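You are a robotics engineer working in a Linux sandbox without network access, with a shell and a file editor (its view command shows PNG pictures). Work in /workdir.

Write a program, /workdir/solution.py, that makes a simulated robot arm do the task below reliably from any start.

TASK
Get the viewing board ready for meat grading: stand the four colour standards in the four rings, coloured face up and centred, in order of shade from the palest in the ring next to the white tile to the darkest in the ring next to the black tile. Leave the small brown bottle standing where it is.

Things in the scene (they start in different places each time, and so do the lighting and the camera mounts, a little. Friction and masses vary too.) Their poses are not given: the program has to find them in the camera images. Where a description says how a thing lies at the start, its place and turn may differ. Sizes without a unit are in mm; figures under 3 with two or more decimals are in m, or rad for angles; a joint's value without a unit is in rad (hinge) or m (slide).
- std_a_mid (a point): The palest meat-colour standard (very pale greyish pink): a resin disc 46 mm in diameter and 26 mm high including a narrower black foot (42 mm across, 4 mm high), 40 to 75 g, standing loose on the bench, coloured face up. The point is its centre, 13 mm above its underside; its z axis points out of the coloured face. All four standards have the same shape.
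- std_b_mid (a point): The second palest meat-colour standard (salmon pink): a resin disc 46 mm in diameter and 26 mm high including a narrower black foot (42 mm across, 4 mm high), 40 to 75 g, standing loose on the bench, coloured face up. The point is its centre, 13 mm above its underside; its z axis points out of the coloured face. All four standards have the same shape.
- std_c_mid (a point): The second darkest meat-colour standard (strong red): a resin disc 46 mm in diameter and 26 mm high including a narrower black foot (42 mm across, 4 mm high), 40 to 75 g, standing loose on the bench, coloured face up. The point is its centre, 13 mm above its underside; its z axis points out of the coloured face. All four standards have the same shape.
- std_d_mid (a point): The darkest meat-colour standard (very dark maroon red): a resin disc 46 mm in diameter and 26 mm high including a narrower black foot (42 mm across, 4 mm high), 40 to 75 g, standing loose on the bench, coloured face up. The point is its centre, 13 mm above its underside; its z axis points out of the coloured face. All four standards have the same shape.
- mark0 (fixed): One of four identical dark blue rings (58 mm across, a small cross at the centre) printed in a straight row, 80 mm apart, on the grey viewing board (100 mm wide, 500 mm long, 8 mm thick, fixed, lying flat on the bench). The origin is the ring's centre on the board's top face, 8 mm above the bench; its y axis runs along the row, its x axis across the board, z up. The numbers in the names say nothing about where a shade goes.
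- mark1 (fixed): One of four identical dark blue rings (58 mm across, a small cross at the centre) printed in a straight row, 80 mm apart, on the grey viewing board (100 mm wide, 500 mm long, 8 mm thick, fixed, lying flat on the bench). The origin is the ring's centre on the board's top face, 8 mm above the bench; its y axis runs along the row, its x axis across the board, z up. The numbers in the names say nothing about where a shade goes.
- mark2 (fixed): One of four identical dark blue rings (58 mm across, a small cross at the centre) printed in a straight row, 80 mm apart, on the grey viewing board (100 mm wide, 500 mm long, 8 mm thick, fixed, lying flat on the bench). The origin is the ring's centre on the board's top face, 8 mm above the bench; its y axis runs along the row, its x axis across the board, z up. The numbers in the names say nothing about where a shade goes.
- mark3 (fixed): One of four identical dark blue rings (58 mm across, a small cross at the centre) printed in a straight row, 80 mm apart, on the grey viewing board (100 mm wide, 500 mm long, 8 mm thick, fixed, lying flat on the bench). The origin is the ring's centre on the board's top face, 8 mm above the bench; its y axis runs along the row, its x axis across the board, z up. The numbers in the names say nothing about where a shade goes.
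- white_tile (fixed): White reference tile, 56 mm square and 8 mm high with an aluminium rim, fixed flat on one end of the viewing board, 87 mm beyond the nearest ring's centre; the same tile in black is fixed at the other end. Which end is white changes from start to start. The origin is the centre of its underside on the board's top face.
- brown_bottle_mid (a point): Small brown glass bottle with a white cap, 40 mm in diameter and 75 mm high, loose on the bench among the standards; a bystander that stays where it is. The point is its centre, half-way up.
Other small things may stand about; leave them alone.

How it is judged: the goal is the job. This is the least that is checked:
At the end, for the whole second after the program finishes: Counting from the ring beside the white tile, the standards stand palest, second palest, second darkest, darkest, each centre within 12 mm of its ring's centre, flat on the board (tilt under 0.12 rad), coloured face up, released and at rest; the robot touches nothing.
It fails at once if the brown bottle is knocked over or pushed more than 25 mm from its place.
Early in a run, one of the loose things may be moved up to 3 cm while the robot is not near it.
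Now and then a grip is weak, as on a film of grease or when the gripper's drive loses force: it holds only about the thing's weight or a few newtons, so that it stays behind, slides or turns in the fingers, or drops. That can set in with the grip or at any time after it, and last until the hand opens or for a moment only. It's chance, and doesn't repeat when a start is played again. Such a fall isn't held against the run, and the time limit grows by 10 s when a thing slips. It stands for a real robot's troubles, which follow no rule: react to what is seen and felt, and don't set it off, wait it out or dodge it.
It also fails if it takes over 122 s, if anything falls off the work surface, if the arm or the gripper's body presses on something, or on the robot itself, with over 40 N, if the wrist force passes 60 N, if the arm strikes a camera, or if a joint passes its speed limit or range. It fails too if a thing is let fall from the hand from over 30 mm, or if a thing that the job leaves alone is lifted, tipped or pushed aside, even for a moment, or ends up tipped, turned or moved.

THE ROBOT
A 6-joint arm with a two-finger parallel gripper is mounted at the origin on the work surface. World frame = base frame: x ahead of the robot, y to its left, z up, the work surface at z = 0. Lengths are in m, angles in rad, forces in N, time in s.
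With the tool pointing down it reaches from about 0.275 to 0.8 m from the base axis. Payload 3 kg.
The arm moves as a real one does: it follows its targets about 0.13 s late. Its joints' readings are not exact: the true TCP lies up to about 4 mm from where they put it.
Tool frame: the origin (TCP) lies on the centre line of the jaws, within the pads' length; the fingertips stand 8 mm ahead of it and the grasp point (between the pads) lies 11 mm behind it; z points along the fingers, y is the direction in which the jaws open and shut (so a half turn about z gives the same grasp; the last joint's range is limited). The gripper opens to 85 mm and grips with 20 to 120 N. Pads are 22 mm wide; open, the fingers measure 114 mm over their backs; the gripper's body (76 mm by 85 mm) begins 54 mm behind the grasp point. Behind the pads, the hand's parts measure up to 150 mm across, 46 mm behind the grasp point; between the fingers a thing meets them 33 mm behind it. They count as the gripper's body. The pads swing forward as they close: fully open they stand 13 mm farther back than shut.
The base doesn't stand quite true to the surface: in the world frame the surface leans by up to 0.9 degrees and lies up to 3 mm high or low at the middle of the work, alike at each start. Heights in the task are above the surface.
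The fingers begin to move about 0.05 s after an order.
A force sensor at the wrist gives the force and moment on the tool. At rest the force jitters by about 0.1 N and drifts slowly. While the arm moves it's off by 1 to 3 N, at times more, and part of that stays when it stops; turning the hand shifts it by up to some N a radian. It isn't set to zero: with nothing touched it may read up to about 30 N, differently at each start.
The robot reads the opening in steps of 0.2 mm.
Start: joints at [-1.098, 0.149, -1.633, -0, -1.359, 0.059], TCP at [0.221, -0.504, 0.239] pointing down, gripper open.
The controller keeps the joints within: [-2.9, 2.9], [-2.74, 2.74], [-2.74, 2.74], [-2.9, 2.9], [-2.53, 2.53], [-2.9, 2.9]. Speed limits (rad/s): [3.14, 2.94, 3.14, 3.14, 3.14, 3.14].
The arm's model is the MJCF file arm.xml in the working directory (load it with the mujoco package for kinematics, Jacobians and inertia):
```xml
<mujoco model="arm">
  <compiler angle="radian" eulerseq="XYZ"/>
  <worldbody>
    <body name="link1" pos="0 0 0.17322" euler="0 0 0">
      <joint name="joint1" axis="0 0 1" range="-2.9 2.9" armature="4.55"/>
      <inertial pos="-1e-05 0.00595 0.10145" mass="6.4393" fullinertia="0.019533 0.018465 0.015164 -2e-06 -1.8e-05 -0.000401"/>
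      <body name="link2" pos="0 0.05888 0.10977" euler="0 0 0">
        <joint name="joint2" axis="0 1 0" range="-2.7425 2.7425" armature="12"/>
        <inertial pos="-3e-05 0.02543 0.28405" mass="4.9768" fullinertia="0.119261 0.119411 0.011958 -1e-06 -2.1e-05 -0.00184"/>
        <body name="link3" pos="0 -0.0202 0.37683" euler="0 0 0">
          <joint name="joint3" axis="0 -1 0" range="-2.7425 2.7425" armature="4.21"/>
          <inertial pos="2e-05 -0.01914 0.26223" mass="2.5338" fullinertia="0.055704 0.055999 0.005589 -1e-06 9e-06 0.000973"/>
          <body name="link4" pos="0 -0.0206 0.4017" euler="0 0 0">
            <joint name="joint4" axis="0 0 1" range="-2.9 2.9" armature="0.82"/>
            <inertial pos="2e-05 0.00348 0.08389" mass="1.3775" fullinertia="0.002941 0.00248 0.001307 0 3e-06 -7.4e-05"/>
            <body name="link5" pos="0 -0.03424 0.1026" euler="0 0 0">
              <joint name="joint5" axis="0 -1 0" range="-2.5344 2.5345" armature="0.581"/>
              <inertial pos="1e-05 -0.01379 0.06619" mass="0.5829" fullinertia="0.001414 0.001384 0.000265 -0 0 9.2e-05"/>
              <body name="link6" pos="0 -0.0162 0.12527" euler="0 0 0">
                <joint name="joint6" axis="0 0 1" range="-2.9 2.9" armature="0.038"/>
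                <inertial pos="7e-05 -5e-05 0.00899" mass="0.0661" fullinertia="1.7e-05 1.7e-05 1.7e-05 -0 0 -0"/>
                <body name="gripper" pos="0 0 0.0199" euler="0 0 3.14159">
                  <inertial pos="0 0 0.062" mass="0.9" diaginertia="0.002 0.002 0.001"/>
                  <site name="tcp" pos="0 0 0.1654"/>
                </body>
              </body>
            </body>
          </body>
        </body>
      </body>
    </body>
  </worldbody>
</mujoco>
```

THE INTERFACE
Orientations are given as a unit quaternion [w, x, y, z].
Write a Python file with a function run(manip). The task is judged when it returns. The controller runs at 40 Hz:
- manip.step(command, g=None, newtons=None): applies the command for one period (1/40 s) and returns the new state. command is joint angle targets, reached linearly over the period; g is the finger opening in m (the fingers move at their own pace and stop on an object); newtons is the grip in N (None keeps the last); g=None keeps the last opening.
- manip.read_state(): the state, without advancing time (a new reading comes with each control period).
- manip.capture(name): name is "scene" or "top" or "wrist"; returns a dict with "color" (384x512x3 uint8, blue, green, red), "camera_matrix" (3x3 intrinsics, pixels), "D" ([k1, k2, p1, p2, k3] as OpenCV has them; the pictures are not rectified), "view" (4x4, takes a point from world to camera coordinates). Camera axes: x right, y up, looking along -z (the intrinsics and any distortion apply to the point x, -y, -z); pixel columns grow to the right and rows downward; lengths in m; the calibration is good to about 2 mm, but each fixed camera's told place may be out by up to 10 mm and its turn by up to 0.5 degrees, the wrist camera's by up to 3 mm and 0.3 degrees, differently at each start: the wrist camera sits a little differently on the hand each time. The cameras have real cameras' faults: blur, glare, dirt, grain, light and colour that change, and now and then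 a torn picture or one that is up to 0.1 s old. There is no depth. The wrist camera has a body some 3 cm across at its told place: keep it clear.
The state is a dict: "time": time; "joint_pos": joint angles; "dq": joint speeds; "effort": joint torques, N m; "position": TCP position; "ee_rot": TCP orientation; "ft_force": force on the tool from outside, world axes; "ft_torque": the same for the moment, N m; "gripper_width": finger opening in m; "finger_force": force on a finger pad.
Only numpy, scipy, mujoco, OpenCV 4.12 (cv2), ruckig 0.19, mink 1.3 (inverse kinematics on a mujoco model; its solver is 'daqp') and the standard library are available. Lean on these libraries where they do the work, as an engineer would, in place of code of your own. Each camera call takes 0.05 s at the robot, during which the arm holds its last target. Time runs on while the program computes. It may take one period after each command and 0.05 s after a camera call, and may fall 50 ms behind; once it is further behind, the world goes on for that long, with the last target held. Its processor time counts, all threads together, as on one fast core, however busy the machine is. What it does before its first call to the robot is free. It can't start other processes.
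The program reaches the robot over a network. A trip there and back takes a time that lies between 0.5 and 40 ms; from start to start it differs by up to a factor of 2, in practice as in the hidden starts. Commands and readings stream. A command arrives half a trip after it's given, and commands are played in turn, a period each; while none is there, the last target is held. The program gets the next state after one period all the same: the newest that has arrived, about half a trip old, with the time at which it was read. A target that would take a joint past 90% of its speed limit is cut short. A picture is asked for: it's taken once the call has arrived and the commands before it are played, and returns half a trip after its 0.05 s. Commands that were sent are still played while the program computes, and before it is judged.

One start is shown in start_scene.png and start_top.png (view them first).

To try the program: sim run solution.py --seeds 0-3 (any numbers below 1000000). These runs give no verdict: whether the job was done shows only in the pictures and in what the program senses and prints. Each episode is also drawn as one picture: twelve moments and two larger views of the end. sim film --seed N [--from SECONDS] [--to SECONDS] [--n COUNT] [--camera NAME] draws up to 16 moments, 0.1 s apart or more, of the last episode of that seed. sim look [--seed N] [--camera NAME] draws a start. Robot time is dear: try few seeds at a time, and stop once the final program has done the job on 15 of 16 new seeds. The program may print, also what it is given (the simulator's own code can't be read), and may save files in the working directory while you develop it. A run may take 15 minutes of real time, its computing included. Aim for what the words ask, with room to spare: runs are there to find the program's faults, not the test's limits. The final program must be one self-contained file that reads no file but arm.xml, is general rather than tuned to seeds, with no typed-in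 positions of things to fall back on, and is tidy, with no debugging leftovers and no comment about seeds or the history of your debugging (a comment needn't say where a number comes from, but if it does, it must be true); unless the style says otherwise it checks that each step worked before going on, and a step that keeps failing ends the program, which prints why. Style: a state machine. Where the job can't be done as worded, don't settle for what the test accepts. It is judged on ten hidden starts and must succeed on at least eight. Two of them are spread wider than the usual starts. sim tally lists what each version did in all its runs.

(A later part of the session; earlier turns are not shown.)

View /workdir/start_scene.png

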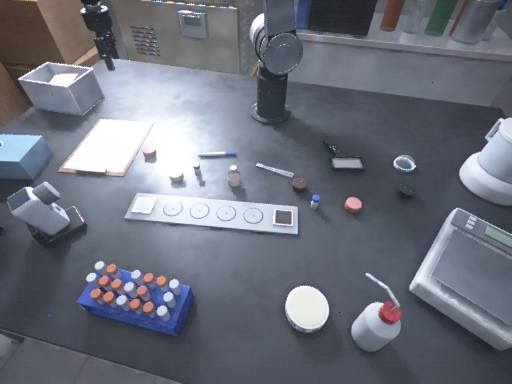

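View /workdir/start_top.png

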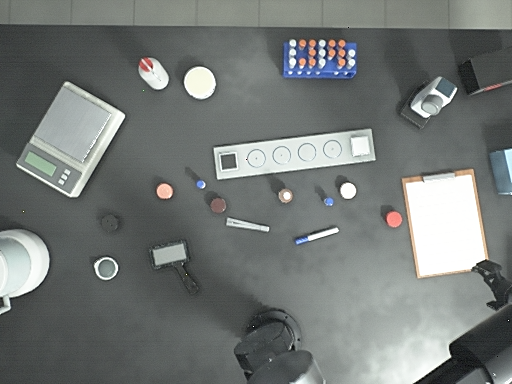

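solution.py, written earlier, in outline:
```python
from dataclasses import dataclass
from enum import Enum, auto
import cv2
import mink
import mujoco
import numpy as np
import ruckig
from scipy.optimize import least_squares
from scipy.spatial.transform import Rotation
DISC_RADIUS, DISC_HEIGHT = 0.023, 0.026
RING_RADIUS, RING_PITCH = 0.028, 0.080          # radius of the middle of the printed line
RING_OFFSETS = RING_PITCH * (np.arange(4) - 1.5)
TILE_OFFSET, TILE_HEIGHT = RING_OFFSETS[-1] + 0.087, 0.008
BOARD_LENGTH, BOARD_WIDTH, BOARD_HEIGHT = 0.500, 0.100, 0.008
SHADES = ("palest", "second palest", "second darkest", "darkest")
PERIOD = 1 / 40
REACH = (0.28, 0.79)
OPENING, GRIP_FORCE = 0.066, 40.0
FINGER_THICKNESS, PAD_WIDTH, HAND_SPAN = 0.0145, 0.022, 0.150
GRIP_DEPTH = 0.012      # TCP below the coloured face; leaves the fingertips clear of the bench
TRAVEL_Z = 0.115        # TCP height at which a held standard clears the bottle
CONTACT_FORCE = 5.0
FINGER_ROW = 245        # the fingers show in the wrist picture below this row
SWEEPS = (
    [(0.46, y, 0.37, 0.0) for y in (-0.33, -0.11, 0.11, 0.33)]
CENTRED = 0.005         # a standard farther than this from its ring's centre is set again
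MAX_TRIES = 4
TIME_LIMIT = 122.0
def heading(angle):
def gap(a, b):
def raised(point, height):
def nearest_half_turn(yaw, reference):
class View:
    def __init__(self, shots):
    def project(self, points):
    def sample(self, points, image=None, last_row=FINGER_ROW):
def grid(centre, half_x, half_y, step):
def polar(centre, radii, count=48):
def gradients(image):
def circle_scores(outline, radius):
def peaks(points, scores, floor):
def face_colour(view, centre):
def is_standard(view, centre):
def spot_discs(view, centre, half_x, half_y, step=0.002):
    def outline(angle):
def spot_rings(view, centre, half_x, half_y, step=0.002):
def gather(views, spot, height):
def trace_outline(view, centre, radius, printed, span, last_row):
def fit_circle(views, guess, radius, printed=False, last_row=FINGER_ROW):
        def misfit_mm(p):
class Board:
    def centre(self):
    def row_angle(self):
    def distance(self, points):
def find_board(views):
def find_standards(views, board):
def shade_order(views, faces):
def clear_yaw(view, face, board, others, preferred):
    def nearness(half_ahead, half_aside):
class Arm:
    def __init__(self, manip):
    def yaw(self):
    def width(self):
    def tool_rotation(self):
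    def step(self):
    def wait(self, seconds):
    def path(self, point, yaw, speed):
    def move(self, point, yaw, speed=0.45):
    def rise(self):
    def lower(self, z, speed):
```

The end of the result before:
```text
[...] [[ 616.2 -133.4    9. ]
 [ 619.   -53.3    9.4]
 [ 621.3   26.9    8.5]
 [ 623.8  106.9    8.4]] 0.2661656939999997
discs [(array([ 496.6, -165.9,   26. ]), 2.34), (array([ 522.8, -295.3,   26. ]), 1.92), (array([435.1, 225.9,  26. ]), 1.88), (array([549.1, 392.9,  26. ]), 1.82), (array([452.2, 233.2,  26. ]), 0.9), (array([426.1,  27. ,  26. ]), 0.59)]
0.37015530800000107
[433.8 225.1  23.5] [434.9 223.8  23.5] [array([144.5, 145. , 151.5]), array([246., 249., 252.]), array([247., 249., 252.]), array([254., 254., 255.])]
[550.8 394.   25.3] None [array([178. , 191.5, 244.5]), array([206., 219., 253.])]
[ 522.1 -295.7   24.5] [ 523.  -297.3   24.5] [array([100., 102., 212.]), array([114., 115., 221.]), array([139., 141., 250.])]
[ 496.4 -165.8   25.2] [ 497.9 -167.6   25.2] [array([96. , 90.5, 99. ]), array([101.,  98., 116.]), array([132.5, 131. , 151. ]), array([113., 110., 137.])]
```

```bash
cd /workdir; cat > dev/t2.py <<'E'
import sys,pickle,glob,time; sys.path.insert(0,'.')
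import solution as S
from solution import *
np.set_printoptions(precision=2,suppress=True,linewidth=170)
S.is_standard=lambda v,c:True
ls=S.least_squares
last={}
def lsq(*a,**k):
    r=ls(*a,**k); last['r']=r; return r
S.least_squares=lsq
for f in sorted(glob.glob('data/s*.pkl')):
    d=pickle.load(open(f,'rb'))
    V=[View([v[0][0],v[0][1],v[0][1]]) for v in d['views']][:4]
    print(f)
    for p,s in gather(V,spot_discs,.022):
        c=fit_circle(V,p,DISC_RADIUS); r=last['r']
        print(p*1e3,round(float(s),2),r.x*1e3,'in %.2f %.2f'%(np.mean(abs(r.fun[:-2])<1.2),np.mean(abs(r.fun[:-2])<.6)))
        for v in V:
            face, seen = v.sample(polar(r.x[:3], (0.003, 0.008, 0.013, 0.017), 16))
            if not seen.all(): continue
            ground, _ = v.sample(polar(r.x[:3], (0.035, 0.045), 16))
            face=face.reshape(-1,3); t=np.median(face,0)
            sc=[round(float(s),2) for q,s in spot_discs(v,p,.05,.05) if gap(p,q)<.012]
            print('       ',sc,t-np.median(ground.reshape(-1,3),0),np.percentile(abs(face-t),85,axis=0))
E
python dev/t2.py
```

```text
data/s1799217269546482442.pkl
[517.44  48.8   22.  ] 3.53 [516.89  49.02  22.43  23.24] in 0.84 0.53
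        [0.98] [ 0.73  0.07 -0.  ] [0. 0. 0.]
        [0.98] [ 0.73  0.06 -0.  ] [0. 0. 0.]
        [0.9] [ 1.04  0.09 -0.02] [0.01 0.   0.  ]
[475.9  -39.26  22.  ] 2.79 [475.67 -39.45  20.88  23.86] in 0.85 0.50
        [0.91] [ 0.44  0.97 -0.02] [0.01 0.04 0.01]
        [0.96] [ 0.4   0.91 -0.03] [0.05 0.06 0.  ]
        [0.92] [ 0.39  0.97 -0.03] [0.02 0.02 0.01]
[ 643.23 -103.26   22.  ] 2.58 [ 645.86 -104.23    6.72   25.81] in 0.99 0.88
        [0.84] [-0.01 -0.    0.  ] [0.06 0.01 0.01]
        [0.85] [ 0. -0.  0.] [0.09 0.01 0.02]
        [0.87] [-0.01 -0.    0.  ] [0.07 0.01 0.02]
[ 633.23 -179.93   22.  ] 2.46 [ 634.79 -183.44    7.33   25.85] in 0.97 0.90
        [0.83] [ 0. -0.  0.] [0.05 0.01 0.01]
        [0.84] [ 0. -0.  0.] [0.09 0.02 0.01]
        [0.81] [ 0.01 -0.    0.  ] [0.06 0.02 0.01]
[422.94  32.8   22.  ] 2.39 [423.23  30.91  31.17  20.92] in 0.60 0.28
        [0.57] [ 0.28  0.19 -0.07] [0.09 0.06 0.01]
        [0.58] [ 0.18  0.17 -0.07] [0.13 0.1  0.05]
        [0.66] [ 0.37  0.17 -0.07] [0.1  0.1  0.04]
        [0.58] [ 0.48  0.21 -0.07] [0.1  0.08 0.02]
[664.13  56.99  22.  ] 2.27 [667.52  54.48   7.25  25.75] in 1.00 0.98
        [0.86] [0.02 0.   0.  ] [0.05 0.03 0.01]
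        [0.83] [0.01 0.   0.  ] [0.05 0.02 0.02]
[654.78 -30.28  22.  ] 1.43 [656.46 -24.76   6.75  25.84] in 1.00 0.96
        [0.64] [-0.01 -0.    0.  ] [0.03 0.01 0.01]
        [0.83] [-0.   -0.01  0.  ] [0.05 0.01 0.01]
        [0.8] [-0. -0.  0.] [0.06 0.03 0.01]
[551.78  29.72  22.  ] 0.96 [554.95  31.31  42.15  20.49] in 0.51 0.34
        [0.49] [-0.35  0.   -0.  ] [0.17 0.04 0.01]
        [] [-0.17 -0.    0.  ] [0.16 0.02 0.01]
        [] [ 0.07 -0.    0.  ] [0.03 0.01 0.01]
[654.15 -19.23  22.  ] 0.82 [656.29 -24.72   7.16  25.82] in 1.00 1.00
        [] [-0.01 -0.    0.  ] [0.03 0.01 0.01]
        [0.79] [-0.   -0.01  0.  ] [0.05 0.01 0.01]
        [0.82] [-0. -0.  0.] [0.06 0.03 0.01]
[ 357.38 -359.76   22.  ] 0.68 [656.29 -24.72   7.16  25.82] in 1.00 1.00
        [0.68] [-0.01 -0.    0.  ] [0.03 0.01 0.01]
        [] [-0.   -0.01  0.  ] [0.05 0.01 0.01]
        [] [-0. -0.  0.] [0.06 0.03 0.01]
[378.07 500.99  22.  ] 0.55 [383.72 500.18  22.    21.  ] in 0.36 0.28
        [0.55] [-0.49  0.01 -0.  ] [0.27 0.02 0.01]
[550.15  44.77  22.  ] 0.51 [551.57  42.47  16.9   19.92] in 0.77 0.58
        [0.48] [-0.33  0.01 -0.  ] [0.21 0.07 0.01]
        [0.51] [-0.34  0.02  0.  ] [0.11 0.03 0.01]
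        [] [-0.28  0.    0.  ] [0.18 0.02 0.01]
[478.07 -23.01  22.  ] 0.51 [479.94 -32.    28.02  23.48] in 0.47 0.27
        [] [ 0.43  0.97 -0.03] [0.17 0.39 0.01]
        [] [ 0.43  0.91 -0.03] [0.08 0.11 0.01]
        [] [ 0.39  0.97 -0.03] [0.03 0.02 0.01]
[352.07 302.99  22.  ] 0.49 [479.94 -32.    28.02  23.48] in 0.47 0.27
        [] [ 0.43  0.97 -0.03] [0.17 0.39 0.01]
        [] [ 0.43  0.91 -0.03] [0.08 0.11 0.01]
        [] [ 0.39  0.97 -0.03] [0.03 0.02 0.01]
[ 623.38 -271.76   22.  ] 0.46 [ 622.73 -269.62   16.52   23.95] in 0.43 0.28
        [0.46] [-0.62  0.01  0.  ] [0.02 0.01 0.01]
        [] [-0.65  0.01 -0.  ] [0.02 0.01 0.01]
data/s1799217271155708626.pkl
[ 422.57 -183.26   22.  ] 2.9 [ 422.04 -182.79   21.47   23.19] in 0.97 0.75
        [0.99] [ 0.82  0.04 -0.02] [0.01 0.01 0.  ]
        [0.98] [ 0.68  0.01 -0.01] [0. 0. 0.]
        [0.94] [ 0.74 -0.   -0.01] [0. 0. 0.]
[447.94  24.81  22.  ] 2.51 [446.82  26.43  31.01  20.5 ] in 0.71 0.34
        [0.59] [ 0.52  0.21 -0.06] [0.07 0.06 0.01]
        [0.68] [ 0.44  0.17 -0.05] [0.33 0.14 0.04]
        [0.67] [ 0.34  0.17 -0.05] [0.25 0.14 0.04]
        [0.57] [ 0.48  0.2  -0.06] [0.06 0.05 0.01]
[469.46 172.99  22.  ] 2.47 [468.81 172.74  21.13  22.27] in 0.94 0.45
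        [0.82] [ 0.09  0.33 -0.01] [0.01 0.01 0.  ]
        [0.82] [ 0.09  0.3  -0.01] [0.02 0.03 0.  ]
        [0.84] [ 0.1   0.29 -0.01] [0.02 0.02 0.  ]
[583.23 -77.92  22.  ] 2.41 [583.12 -77.88   5.75  25.84] in 1.00 0.88
        [0.79] [-0.02 -0.    0.  ] [0.06 0.01 0.01]
        [0.86] [-0.03 -0.   -0.  ] [0.08 0.01 0.02]
        [0.77] [-0.01 -0.    0.  ] [0.05 0.01 0.01]
[452.11 297.88  22.  ] 1.94 [452.64 297.78  21.17  23.39] in 1.00 0.87
        [0.97] [ 0.65  0.14 -0.05] [0.01 0.01 0.  ]
        [0.98] [ 0.64  0.27 -0.06] [0.02 0.04 0.  ]
[591.78  -4.27  22.  ] 1.68 [591.45   1.79   7.15  25.66] in 1.00 0.89
        [0.82] [ 0. -0.  0.] [0.06 0.01 0.01]
        [0.83] [0. 0. 0.] [0.08 0.02 0.02]
        [0.73] [ 0. -0.  0.] [0.04 0.   0.01]
        [] [0. 0. 0.] [0.05 0.01 0.01]
[ 575.78 -158.27   22.  ] 1.6 [ 575.04 -157.66    5.27   25.89] in 1.00 0.91
        [0.77] [-0.01 -0.    0.  ] [0.06 0.   0.01]
        [0.81] [-0.01 -0.    0.  ] [0.08 0.01 0.02]
        [0.74] [-0.01 -0.    0.  ] [0.05 0.01 0.01]
[599.16  78.99  22.  ] 1.56 [598.91  81.48   4.45  25.97] in 1.00 0.85
        [0.73] [-0.03 -0.01  0.  ] [0.05 0.01 0.01]
        [0.83] [-0.01 -0.    0.  ] [0.06 0.01 0.02]
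        [0.85] [-0.01  0.    0.  ] [0.08 0.01 0.02]
[589.11   9.88  22.  ] 1.47 [591.14   7.17  34.83  23.13] in 0.62 0.44
        [] [ 0.04 -0.    0.  ] [0.1  0.02 0.02]
        [0.83] [0.03 0.   0.  ] [0.04 0.01 0.01]
        [0.75] [ 0. -0.  0.] [0.01 0.   0.  ]
[ 453.78 -183.27   22.  ] 0.99 [ 452.62 -184.02   19.48   20.1 ] in 0.72 0.59
        [0.52] [-0.36  0.06 -0.01] [0.81 0.06 0.02]
        [0.49] [-0.36  0.05 -0.01] [0.71 0.06 0.02]
        [] [-0.26  0.01  0.  ] [0.59 0.07 0.02]
[596.07  88.99  22.  ] 0.86 [598.45  81.84   5.77  25.57] in 0.98 0.82
        [] [-0.04 -0.01  0.  ] [0.05 0.01 0.01]
        [0.82] [-0.01 -0.    0.  ] [0.06 0.02 0.02]
        [0.86] [-0.01  0.    0.  ] [0.09 0.01 0.02]
[ 574.15 -147.23   22.  ] 0.75 [ 574.83 -156.78    8.09   24.99] in 0.88 0.53
        [] [-0.02 -0.    0.  ] [0.05 0.   0.01]
        [0.82] [-0.01 -0.    0.  ] [0.08 0.01 0.02]
        [0.75] [-0.01 -0.    0.  ] [0.05 0.01 0.01]
[ 383.38 -287.76   22.  ] 0.53 [ 390.33 -288.58   22.     21.23] in 0.54 0.35
        [0.53] [-0.52  0.03 -0.  ] [0.27 0.28 0.  ]
[ 351.38 -283.76   22.  ] 0.51 [ 390.33 -288.58   22.     21.23] in 0.54 0.35
        [0.51] [-0.52  0.03 -0.  ] [0.27 0.28 0.  ]
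[366.07 498.99  22.  ] 0.48 [ 390.33 -288.58   22.     21.23] in 0.54 0.35
        [] [-0.52  0.03 -0.  ] [0.27 0.28 0.  ]
[376.07 512.99  22.  ] 0.47 [376.73 516.47  22.    20.43] in 0.76 0.36
        [0.47] [-0.35  0.   -0.  ] [0.32 0.01 0.01]
[484.07 304.99  22.  ] 0.46 [486.74 305.22   8.76  20.86] in 0.80 0.59
        [] [-0.35  0.01 -0.  ] [0.2  0.16 0.01]
        [0.46] [-0.46  0.02  0.  ] [0.18 0.13 0.01]
[ 565.38 -245.76   22.  ] 0.46 [ 566.52 -243.62   16.78   23.74] in 0.48 0.27
        [0.46] [-0.67  0.01 -0.  ] [0.01 0.   0.  ]
        [] [-0.67  0.02 -0.  ] [0.02 0.   0.  ]
[ 456.15 -169.23   22.  ] 0.45 [ 465.2  -167.56   22.3    22.89] in 0.32 0.10
        [] [-0.05  0.    0.  ] [0.27 0.01 0.  ]
        [0.49] [-0.32  0.01 -0.  ] [0.29 0.03 0.  ]
        [0.45] [-0.28  0.01 -0.  ] [0.2  0.03 0.  ]
data/s1799217271957074683.pkl
[ 463.9  -104.59   22.  ] 2.89 [ 464.94 -104.12   23.81   23.12] in 0.95 0.65
        [0.97] [ 0.55  0.47 -0.06] [0.02 0.02 0.  ]
        [0.97] [ 0.56  0.27 -0.06] [0.02 0.03 0.  ]
        [0.94] [ 0.69  0.41 -0.07] [0.02 0.02 0.  ]
[ 424.57 -237.93   22.  ] 2.66 [ 425.69 -237.5    24.17   22.99] in 1.00 0.77
        [0.98] [ 0.74  0.14 -0.04] [0.02 0.01 0.  ]
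        [0.98] [ 0.71  0.11 -0.04] [0.02 0.01 0.  ]
[519.47  95.66  22.  ] 2.49 [520.58  95.64  22.1   22.78] in 0.85 0.52
        [0.83] [ 0.05  0.27 -0.01] [0.04 0.02 0.  ]
        [0.86] [ 0.05  0.3  -0.01] [0.02 0.02 0.  ]
        [0.81] [ 0.07  0.3  -0.01] [0.01 0.02 0.  ]
[445.95   3.3   22.  ] 2.37 [447.22   0.08  31.97  20.46] in 0.55 0.34
        [0.57] [ 0.26  0.15 -0.03] [0.06 0.05 0.01]
        [0.61] [ 0.16  0.14 -0.03] [0.13 0.09 0.02]
        [0.64] [ 0.33  0.16 -0.04] [0.1  0.08 0.02]
        [0.55] [ 0.42  0.19 -0.05] [0.1  0.06 0.01]
[671.47  82.99  22.  ] 2.09 [675.18  81.98  10.39  25.63] in 1.00 0.87
        [0.8] [ 0. -0.  0.] [0.05 0.01 0.02]
        [0.81] [-0. -0.  0.] [0.06 0.01 0.01]
[664.8  160.99  22.  ] 2.08 [668.65 162.2    8.8   25.51] in 1.00 0.87
        [0.85] [-0. -0.  0.] [0.07 0.01 0.02]
        [0.73] [-0.01  0.    0.  ] [0.05 0.02 0.02]
[411.11 358.88  22.  ] 1.86 [411.27 358.28  21.66  23.83] in 1.00 0.90
        [0.93] [ 0.31  0.74 -0.02] [0.03 0.04 0.  ]
        [0.94] [ 0.25  0.63 -0.02] [0.02 0.04 0.  ]
[679.16   1.99  22.  ] 1.61 [681.88   2.26   8.93  25.83] in 1.00 1.00
        [0.81] [-0.02 -0.   -0.  ] [0.07 0.01 0.02]
        [0.84] [-0.02 -0.    0.  ] [0.08 0.01 0.02]
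[685.16 -74.01  22.  ] 1.28 [681.88   2.26   8.93  25.83] in 1.00 1.00
        [0.63] [-0.02 -0.   -0.  ] [0.07 0.01 0.02]
        [0.67] [-0.02 -0.    0.  ] [0.08 0.01 0.02]
[442.11 345.88  22.  ] 1.0 [443.34 347.01  18.32  20.24] in 0.67 0.53
        [0.49] [-0.39  0.02  0.  ] [0.13 0.52 0.01]
        [0.51] [-0.37  0.02  0.  ] [0.15 0.39 0.01]
[378.07 496.99  22.  ] 0.58 [387.38 493.01  22.    22.81] in 0.27 0.04
        [0.58] [-0.41 -0.03  0.01] [0.2  0.03 0.01]
[550.17  77.21  22.  ] 0.47 [551.19  77.57  33.69  21.2 ] in 0.44 0.23
        [0.47] [-0.28 -0.02  0.  ] [0.15 0.16 0.01]
        [] [-0.22 -0.01  0.  ] [0.13 0.02 0.01]
        [] [-0.03 -0.01  0.  ] [0.15 0.01 0.01]
data/s1799217317602034668.pkl
[464.12 120.99  22.  ] 2.78 [463.59 121.58  19.88  23.69] in 1.00 0.92
        [0.91] [ 0.31  0.94 -0.03] [0.03 0.03 0.  ]
        [0.95] [ 0.37  0.88 -0.03] [0.03 0.03 0.  ]
        [0.92] [ 0.41  0.99 -0.03] [0.03 0.01 0.  ]
[579.46 157.66  22.  ] 2.52 [578.53 158.85   4.34  25.75] in 1.00 0.96
        [0.84] [-0.01 -0.01  0.  ] [0.07 0.02 0.01]
        [0.85] [-0.01 -0.    0.  ] [0.08 0.02 0.01]
        [0.86] [-0.01 -0.    0.  ] [0.09 0.01 0.02]
[395.44  -8.69  22.  ] 2.42 [393.52  -5.32  30.69  21.11] in 0.64 0.26
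        [0.61] [ 0.39  0.21 -0.05] [0.09 0.09 0.03]
        [0.55] [ 0.41  0.22 -0.05] [0.07 0.09 0.02]
[ 400.77 -131.27   22.  ] 1.96 [ 400.05 -130.28   19.91   23.63] in 1.00 0.96
        [0.98] [ 1.01  0.12 -0.04] [0.05 0.   0.  ]
        [0.98] [ 0.82  0.07 -0.01] [0.01 0.   0.  ]
        [] [ 0.71  0.09 -0.03] [0.75 0.08 0.03]
[ 412.77 -336.27   22.  ] 1.92 [ 412.64 -336.55   20.3    23.15] in 1.00 0.94
        [0.98] [ 0.64  0.41 -0.06] [0.01 0.01 0.  ]
        [0.95] [ 0.66  0.17 -0.05] [0.01 0.01 0.  ]
[559.1    7.88  22.  ] 1.69 [560.04   2.98  26.94  22.83] in 0.49 0.26
        [] [ 0.  0. -0.] [0.07 0.01 0.02]
        [] [0. 0. 0.] [0.03 0.01 0.01]
        [0.85] [ 0.01 -0.    0.  ] [0.03 0.01 0.01]
[570.15  76.99  22.  ] 1.68 [569.    79.36   3.76  25.95] in 1.00 0.89
        [0.84] [0.01 0.01 0.  ] [0.07 0.02 0.01]
        [0.84] [0.01 0.   0.  ] [0.06 0.01 0.01]
        [] [ 0.01 -0.    0.  ] [0.07 0.01 0.01]
[559.77  -6.27  22.  ] 1.68 [559.49  -0.11   4.57  25.72] in 1.00 0.78
        [0.87] [ 0. -0. -0.] [0.07 0.01 0.02]
        [0.83] [0. 0. 0.] [0.08 0.02 0.01]
        [0.84] [ 0.01 -0.    0.  ] [0.09 0.01 0.01]
        [] [0.03 0.   0.  ] [0.08 0.01 0.02]
[478.1  312.88  22.  ] 1.67 [477.59 312.19  19.09  23.08] in 1.00 0.89
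        [0.83] [ 0.06  0.34 -0.01] [0.03 0.02 0.  ]
        [0.85] [ 0.05  0.32 -0.01] [0.03 0.03 0.  ]
[551.77 -84.27  22.  ] 1.65 [549.97 -79.8    4.88  25.83] in 1.00 0.95
        [0.83] [ 0.01 -0.    0.  ] [0.07 0.02 0.02]
        [0.83] [0.01 0.   0.  ] [0.05 0.03 0.01]
        [] [0.01 0.01 0.  ] [0.08 0.02 0.01]
[ 544.15 -162.01   22.  ] 0.92 [ 540.58 -165.87   12.29   24.73] in 0.39 0.16
        [0.45] [-0.63  0.01 -0.  ] [0.01 0.   0.  ]
        [0.47] [-0.6  -0.01 -0.01] [0.02 0.   0.  ]
        [] [-0.65  0.01 -0.  ] [0.01 0.   0.  ]
[568.06  88.99  22.  ] 0.85 [568.76  85.63  20.35  23.67] in 0.46 0.28
        [] [0.01 0.01 0.  ] [0.06 0.02 0.01]
        [0.84] [ 0.01 -0.    0.  ] [0.02 0.01 0.01]
        [0.85] [ 0.01 -0.    0.  ] [0.03 0.01 0.01]
[552.14 -73.23  22.  ] 0.82 [549.82 -79.54   5.29  25.68] in 1.00 0.88
        [] [ 0.01 -0.    0.  ] [0.06 0.01 0.02]
        [0.81] [0.01 0.   0.  ] [0.04 0.03 0.01]
        [0.82] [0.01 0.01 0.  ] [0.08 0.02 0.01]
[ 394.14 -113.23   22.  ] 0.73 [ 398.9  -107.63   22.     21.89] in 0.32 0.20
        [] [ 0.16  0.06 -0.03] [0.8  0.07 0.03]
        [] [ 0.21  0.07 -0.01] [0.61 0.07 0.01]
        [0.73] [ 0.85  0.1  -0.04] [0.15 0.02 0.01]
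[398.06   2.99  22.  ] 0.56 [393.82  -4.39  27.57  21.69] in 0.66 0.40
        [0.6] [ 0.4   0.21 -0.05] [0.08 0.09 0.02]
        [0.56] [ 0.42  0.21 -0.05] [0.07 0.1  0.02]
[380.06 506.99  22.  ] 0.49 [385.83 510.57  22.    20.35] in 0.52 0.36
        [0.49] [-0.41  0.   -0.  ] [0.26 0.01 0.01]
[ 449.38 -341.76   22.  ] 0.46 [ 446.39 -346.34    8.47   20.  ] in 0.88 0.84
        [0.46] [-0.38  0.04  0.  ] [0.19 0.2  0.01]
        [] [-0.33  0.02  0.  ] [0.17 0.13 0.01]
data/s1799217317809764205.pkl
[ 437.9  -163.26   22.  ] 2.73 [ 438.89 -163.44   22.47   23.22] in 0.77 0.53
        [0.95] [ 0.35  0.94 -0.03] [0.02 0.03 0.  ]
        [0.93] [ 0.39  1.03 -0.03] [0.02 0.02 0.  ]
        [0.85] [ 0.42  1.05 -0.03] [0.02 0.02 0.  ]
[420.95   3.31  22.  ] 2.54 [423.25  -1.46  29.49  20.83] in 0.53 0.31
        [0.63] [ 0.2   0.14 -0.03] [0.08 0.02 0.01]
        [0.7] [ 0.33  0.13 -0.03] [0.2  0.08 0.02]
        [0.64] [ 0.48  0.15 -0.04] [0.11 0.08 0.02]
        [0.57] [ 0.53  0.16 -0.04] [0.08 0.05 0.01]
[650.57 -61.92  22.  ] 2.44 [652.31 -61.69   4.26  25.83] in 0.95 0.91
        [0.75] [ 0.03 -0.    0.  ] [0.02 0.01 0.01]
        [0.87] [ 0.02 -0.    0.  ] [0.07 0.   0.01]
        [0.84] [ 0.02 -0.    0.  ] [0.08 0.01 0.01]
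[464.13 174.99  22.  ] 2.27 [464.8  174.31  20.01  22.71] in 0.88 0.52
        [0.66] [ 0.12  0.19 -0.  ] [0.06 0.02 0.  ]
        [0.78] [ 0.07  0.26 -0.01] [0.04 0.02 0.  ]
        [0.83] [ 0.04  0.35 -0.01] [0.02 0.02 0.01]
[ 497.78 -241.27   22.  ] 1.94 [ 498.63 -241.98   22.75   23.09] in 1.00 0.74
        [0.99] [ 0.89  0.07 -0.04] [0.01 0.   0.  ]
        [0.95] [ 0.91  0.06 -0.04] [0.01 0.   0.  ]
[442.11 364.88  22.  ] 1.92 [442.1  365.1   19.52  23.52] in 0.96 0.81
        [0.95] [ 0.55  0.39 -0.05] [0.03 0.03 0.  ]
        [0.97] [ 0.57  0.41 -0.06] [0.01 0.02 0.  ]
[665.16 172.99  22.  ] 1.74 [667.94 178.67   6.51  25.41] in 1.00 0.87
        [0.83] [ 0. -0.  0.] [0.07 0.01 0.01]
        [0.87] [ 0.01 -0.    0.  ] [0.07 0.01 0.02]
[660.16  95.99  22.  ] 1.7 [662.52  98.23   8.76  25.33] in 1.00 0.73
        [0.84] [ 0.01 -0.   -0.  ] [0.06 0.   0.01]
        [0.85] [ 0.01 -0.    0.  ] [0.07 0.01 0.01]
[653.11  25.88  22.  ] 1.51 [657.    18.5    9.13  25.35] in 1.00 0.81
        [] [ 0.01 -0.    0.  ] [0.03 0.01 0.01]
        [0.87] [ 0.01 -0.    0.  ] [0.07 0.01 0.01]
        [0.88] [ 0.01 -0.    0.  ] [0.08 0.01 0.02]
        [0.64] [ 0.01  0.   -0.  ] [0.02 0.01 0.01]
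[655.78  11.73  22.  ] 1.42 [657.4   18.46   7.32  25.53] in 1.00 0.83
        [0.52] [ 0.01 -0.    0.  ] [0.02 0.01 0.01]
        [0.89] [ 0.01 -0.    0.  ] [0.08 0.01 0.02]
        [0.88] [ 0.01 -0.   -0.  ] [0.07 0.01 0.02]
        [] [ 0.01  0.   -0.  ] [0.02 0.01 0.01]
[490.16 152.99  22.  ] 1.07 [487.5  156.29  12.61  21.21] in 0.54 0.27
        [0.53] [-0.77  0.12  0.  ] [0.32 0.22 0.02]
        [0.55] [-0.53  0.01  0.01] [0.18 0.23 0.01]
        [] [-0.4  0.   0. ] [0.28 0.23 0.01]
[467.11 345.88  22.  ] 1.07 [459.06 354.     1.83  22.4 ] in 0.54 0.40
        [0.55] [-0.55  0.41 -0.04] [0.74 0.37 0.03]
        [0.52] [-0.38  0.39 -0.04] [0.97 0.37 0.04]
[ 521.78 -261.27   22.  ] 0.94 [ 521.14 -267.81   -3.35   22.06] in 0.60 0.42
        [0.47] [-0.37 -0.   -0.  ] [0.11 0.04 0.01]
        [0.47] [-0.39  0.    0.  ] [0.2  0.06 0.03]
[656.07 106.99  22.  ] 0.66 [657.38 100.12  29.7   25.01] in 0.64 0.50
        [] [ 0.02 -0.   -0.  ] [0.03 0.01 0.01]
        [0.86] [ 0.01 -0.    0.  ] [0.03 0.01 0.01]
[374.07 492.99  22.  ] 0.65 [657.38 100.12  29.7   25.01] in 0.64 0.50
        [] [ 0.02 -0.   -0.  ] [0.03 0.01 0.01]
        [] [ 0.01 -0.    0.  ] [0.03 0.01 0.01]
[662.07 182.99  22.  ] 0.62 [661.31 172.99  52.29  23.33] in 0.74 0.68
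        [] [ 0.01 -0.    0.  ] [0.09 0.02 0.03]
        [0.87] [ 0.01 -0.    0.  ] [0.07 0.01 0.02]
[488.07 166.99  22.  ] 0.47 [488.42 165.03  22.13  21.68] in 0.48 0.27
        [] [-0.2   0.21  0.  ] [0.62 0.2  0.01]
        [0.55] [-0.46  0.17  0.01] [0.51 0.18 0.02]
        [0.47] [-0.4   0.02 -0.  ] [0.38 0.3  0.01]
[ 651.39 -149.76   22.  ] 0.46 [ 645.6  -147.46   11.91   25.21] in 0.62 0.23
        [0.46] [-0.65  0.01  0.  ] [0.01 0.01 0.  ]
        [] [-0.69  0.01 -0.  ] [0.01 0.01 0.  ]
        [] [-0.53  0.02  0.  ] [0.05 0.01 0.  ]
[ 498.15 -227.23   22.  ] 0.45 [ 507.89 -224.36   61.74   21.99] in 0.67 0.44
        [] [ 0.06  0.06 -0.02] [0.8  0.06 0.02]
        [] [ 0.89  0.07 -0.04] [0.01 0.   0.  ]
data/s1799217318566390787.pkl
[622.79 106.99  22.  ] 2.47 [623.82 106.78   8.14  25.88] in 0.99 0.87
        [0.83] [ 0. -0.  0.] [0.06 0.01 0.01]
        [0.84] [0. 0. 0.] [0.07 0.02 0.02]
        [0.82] [-0.01 -0.    0.  ] [0.07 0.03 0.01]
[618.56 -54.59  22.  ] 2.44 [619.04 -53.21   9.64  25.81] in 1.00 0.92
        [0.83] [-0.02 -0.    0.  ] [0.07 0.01 0.01]
        [0.83] [-0.01 -0.    0.  ] [0.08 0.01 0.01]
        [0.8] [-0. -0.  0.] [0.05 0.03 0.02]
[ 615.23 -132.59   22.  ] 2.39 [ 616.19 -133.39    8.74   25.88] in 1.00 0.93
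        [0.79] [-0.01  0.01  0.  ] [0.06 0.01 0.02]
        [0.81] [ 0. -0.  0.] [0.08 0.02 0.01]
        [0.81] [ 0. -0.  0.] [0.06 0.03 0.01]
[426.94  29.81  22.  ] 2.36 [430.12  34.09  34.91  20.34] in 0.66 0.42
        [0.5] [ 0.44  0.19 -0.07] [0.09 0.07 0.02]
        [0.6] [ 0.38  0.16 -0.07] [0.17 0.11 0.05]
        [0.67] [ 0.18  0.15 -0.05] [0.12 0.1  0.03]
        [0.59] [ 0.16  0.16 -0.07] [0.05 0.04 0.01]
[ 495.9  -166.59   22.  ] 2.35 [ 496.49 -165.75   25.4    22.47] in 0.82 0.47
        [0.75] [0.13 0.18 0.  ] [0.03 0.05 0.01]
        [0.83] [ 0.1   0.25 -0.01] [0.03 0.03 0.01]
        [0.79] [ 0.12  0.25 -0.01] [0.04 0.02 0.01]
[620.56  23.41  22.  ] 2.23 [621.17  26.7    7.77  26.12] in 0.96 0.75
        [0.63] [-0.02 -0.    0.  ] [0.03 0.01 0.01]
        [0.81] [-0.01  0.    0.  ] [0.05 0.01 0.01]
        [0.79] [ 0. -0.  0.] [0.06 0.01 0.02]
        [] [-0.01 -0.01  0.  ] [0.06 0.02 0.01]
[ 521.77 -296.27   22.  ] 1.92 [ 522.11 -295.72   24.43   23.62] in 1.00 0.88
        [0.97] [ 0.34  1.02 -0.04] [0.02 0.04 0.01]
        [0.95] [ 0.31  0.91 -0.02] [0.02 0.04 0.01]
[434.11 224.88  22.  ] 1.89 [433.31 224.98  21.64  23.56] in 0.82 0.55
        [] [ 0.55  0.08 -0.02] [0.56 0.08 0.02]
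        [0.94] [ 0.87  0.06 -0.03] [0.01 0.01 0.  ]
        [0.95] [ 0.72  0.05 -0.03] [0. 0. 0.]
[549.11 395.88  22.  ] 1.83 [550.85 394.06  25.62  23.49] in 1.00 0.83
        [0.87] [ 0.66  0.38 -0.06] [0.02 0.03 0.01]
        [0.97] [ 0.6   0.26 -0.06] [0.01 0.02 0.01]
[450.17 237.22  22.  ] 0.89 [451.26 238.22  20.81  23.09] in 0.49 0.43
        [0.89] [ 0.92  0.09 -0.04] [0.04 0.01 0.  ]
        [] [ 0.35  0.06 -0.02] [0.63 0.05 0.03]
        [] [ 0.14  0.07 -0.02] [0.54 0.07 0.03]
[618.07  34.99  22.  ] 0.8 [620.64  27.1    8.81  25.76] in 1.00 0.88
        [] [-0.02 -0.    0.  ] [0.03 0.02 0.01]
        [] [-0.01  0.    0.  ] [0.05 0.01 0.01]
        [0.79] [ 0. -0.  0.] [0.06 0.01 0.02]
        [0.8] [-0.01 -0.01  0.  ] [0.07 0.02 0.01]
[ 547.38 -283.76   22.  ] 0.45 [ 546.72 -282.36    6.37   22.98] in 0.54 0.32
        [0.45] [-0.41  0.04  0.01] [0.61 0.84 0.03]
        [] [-0.36  0.03  0.  ] [0.16 0.54 0.02]
```

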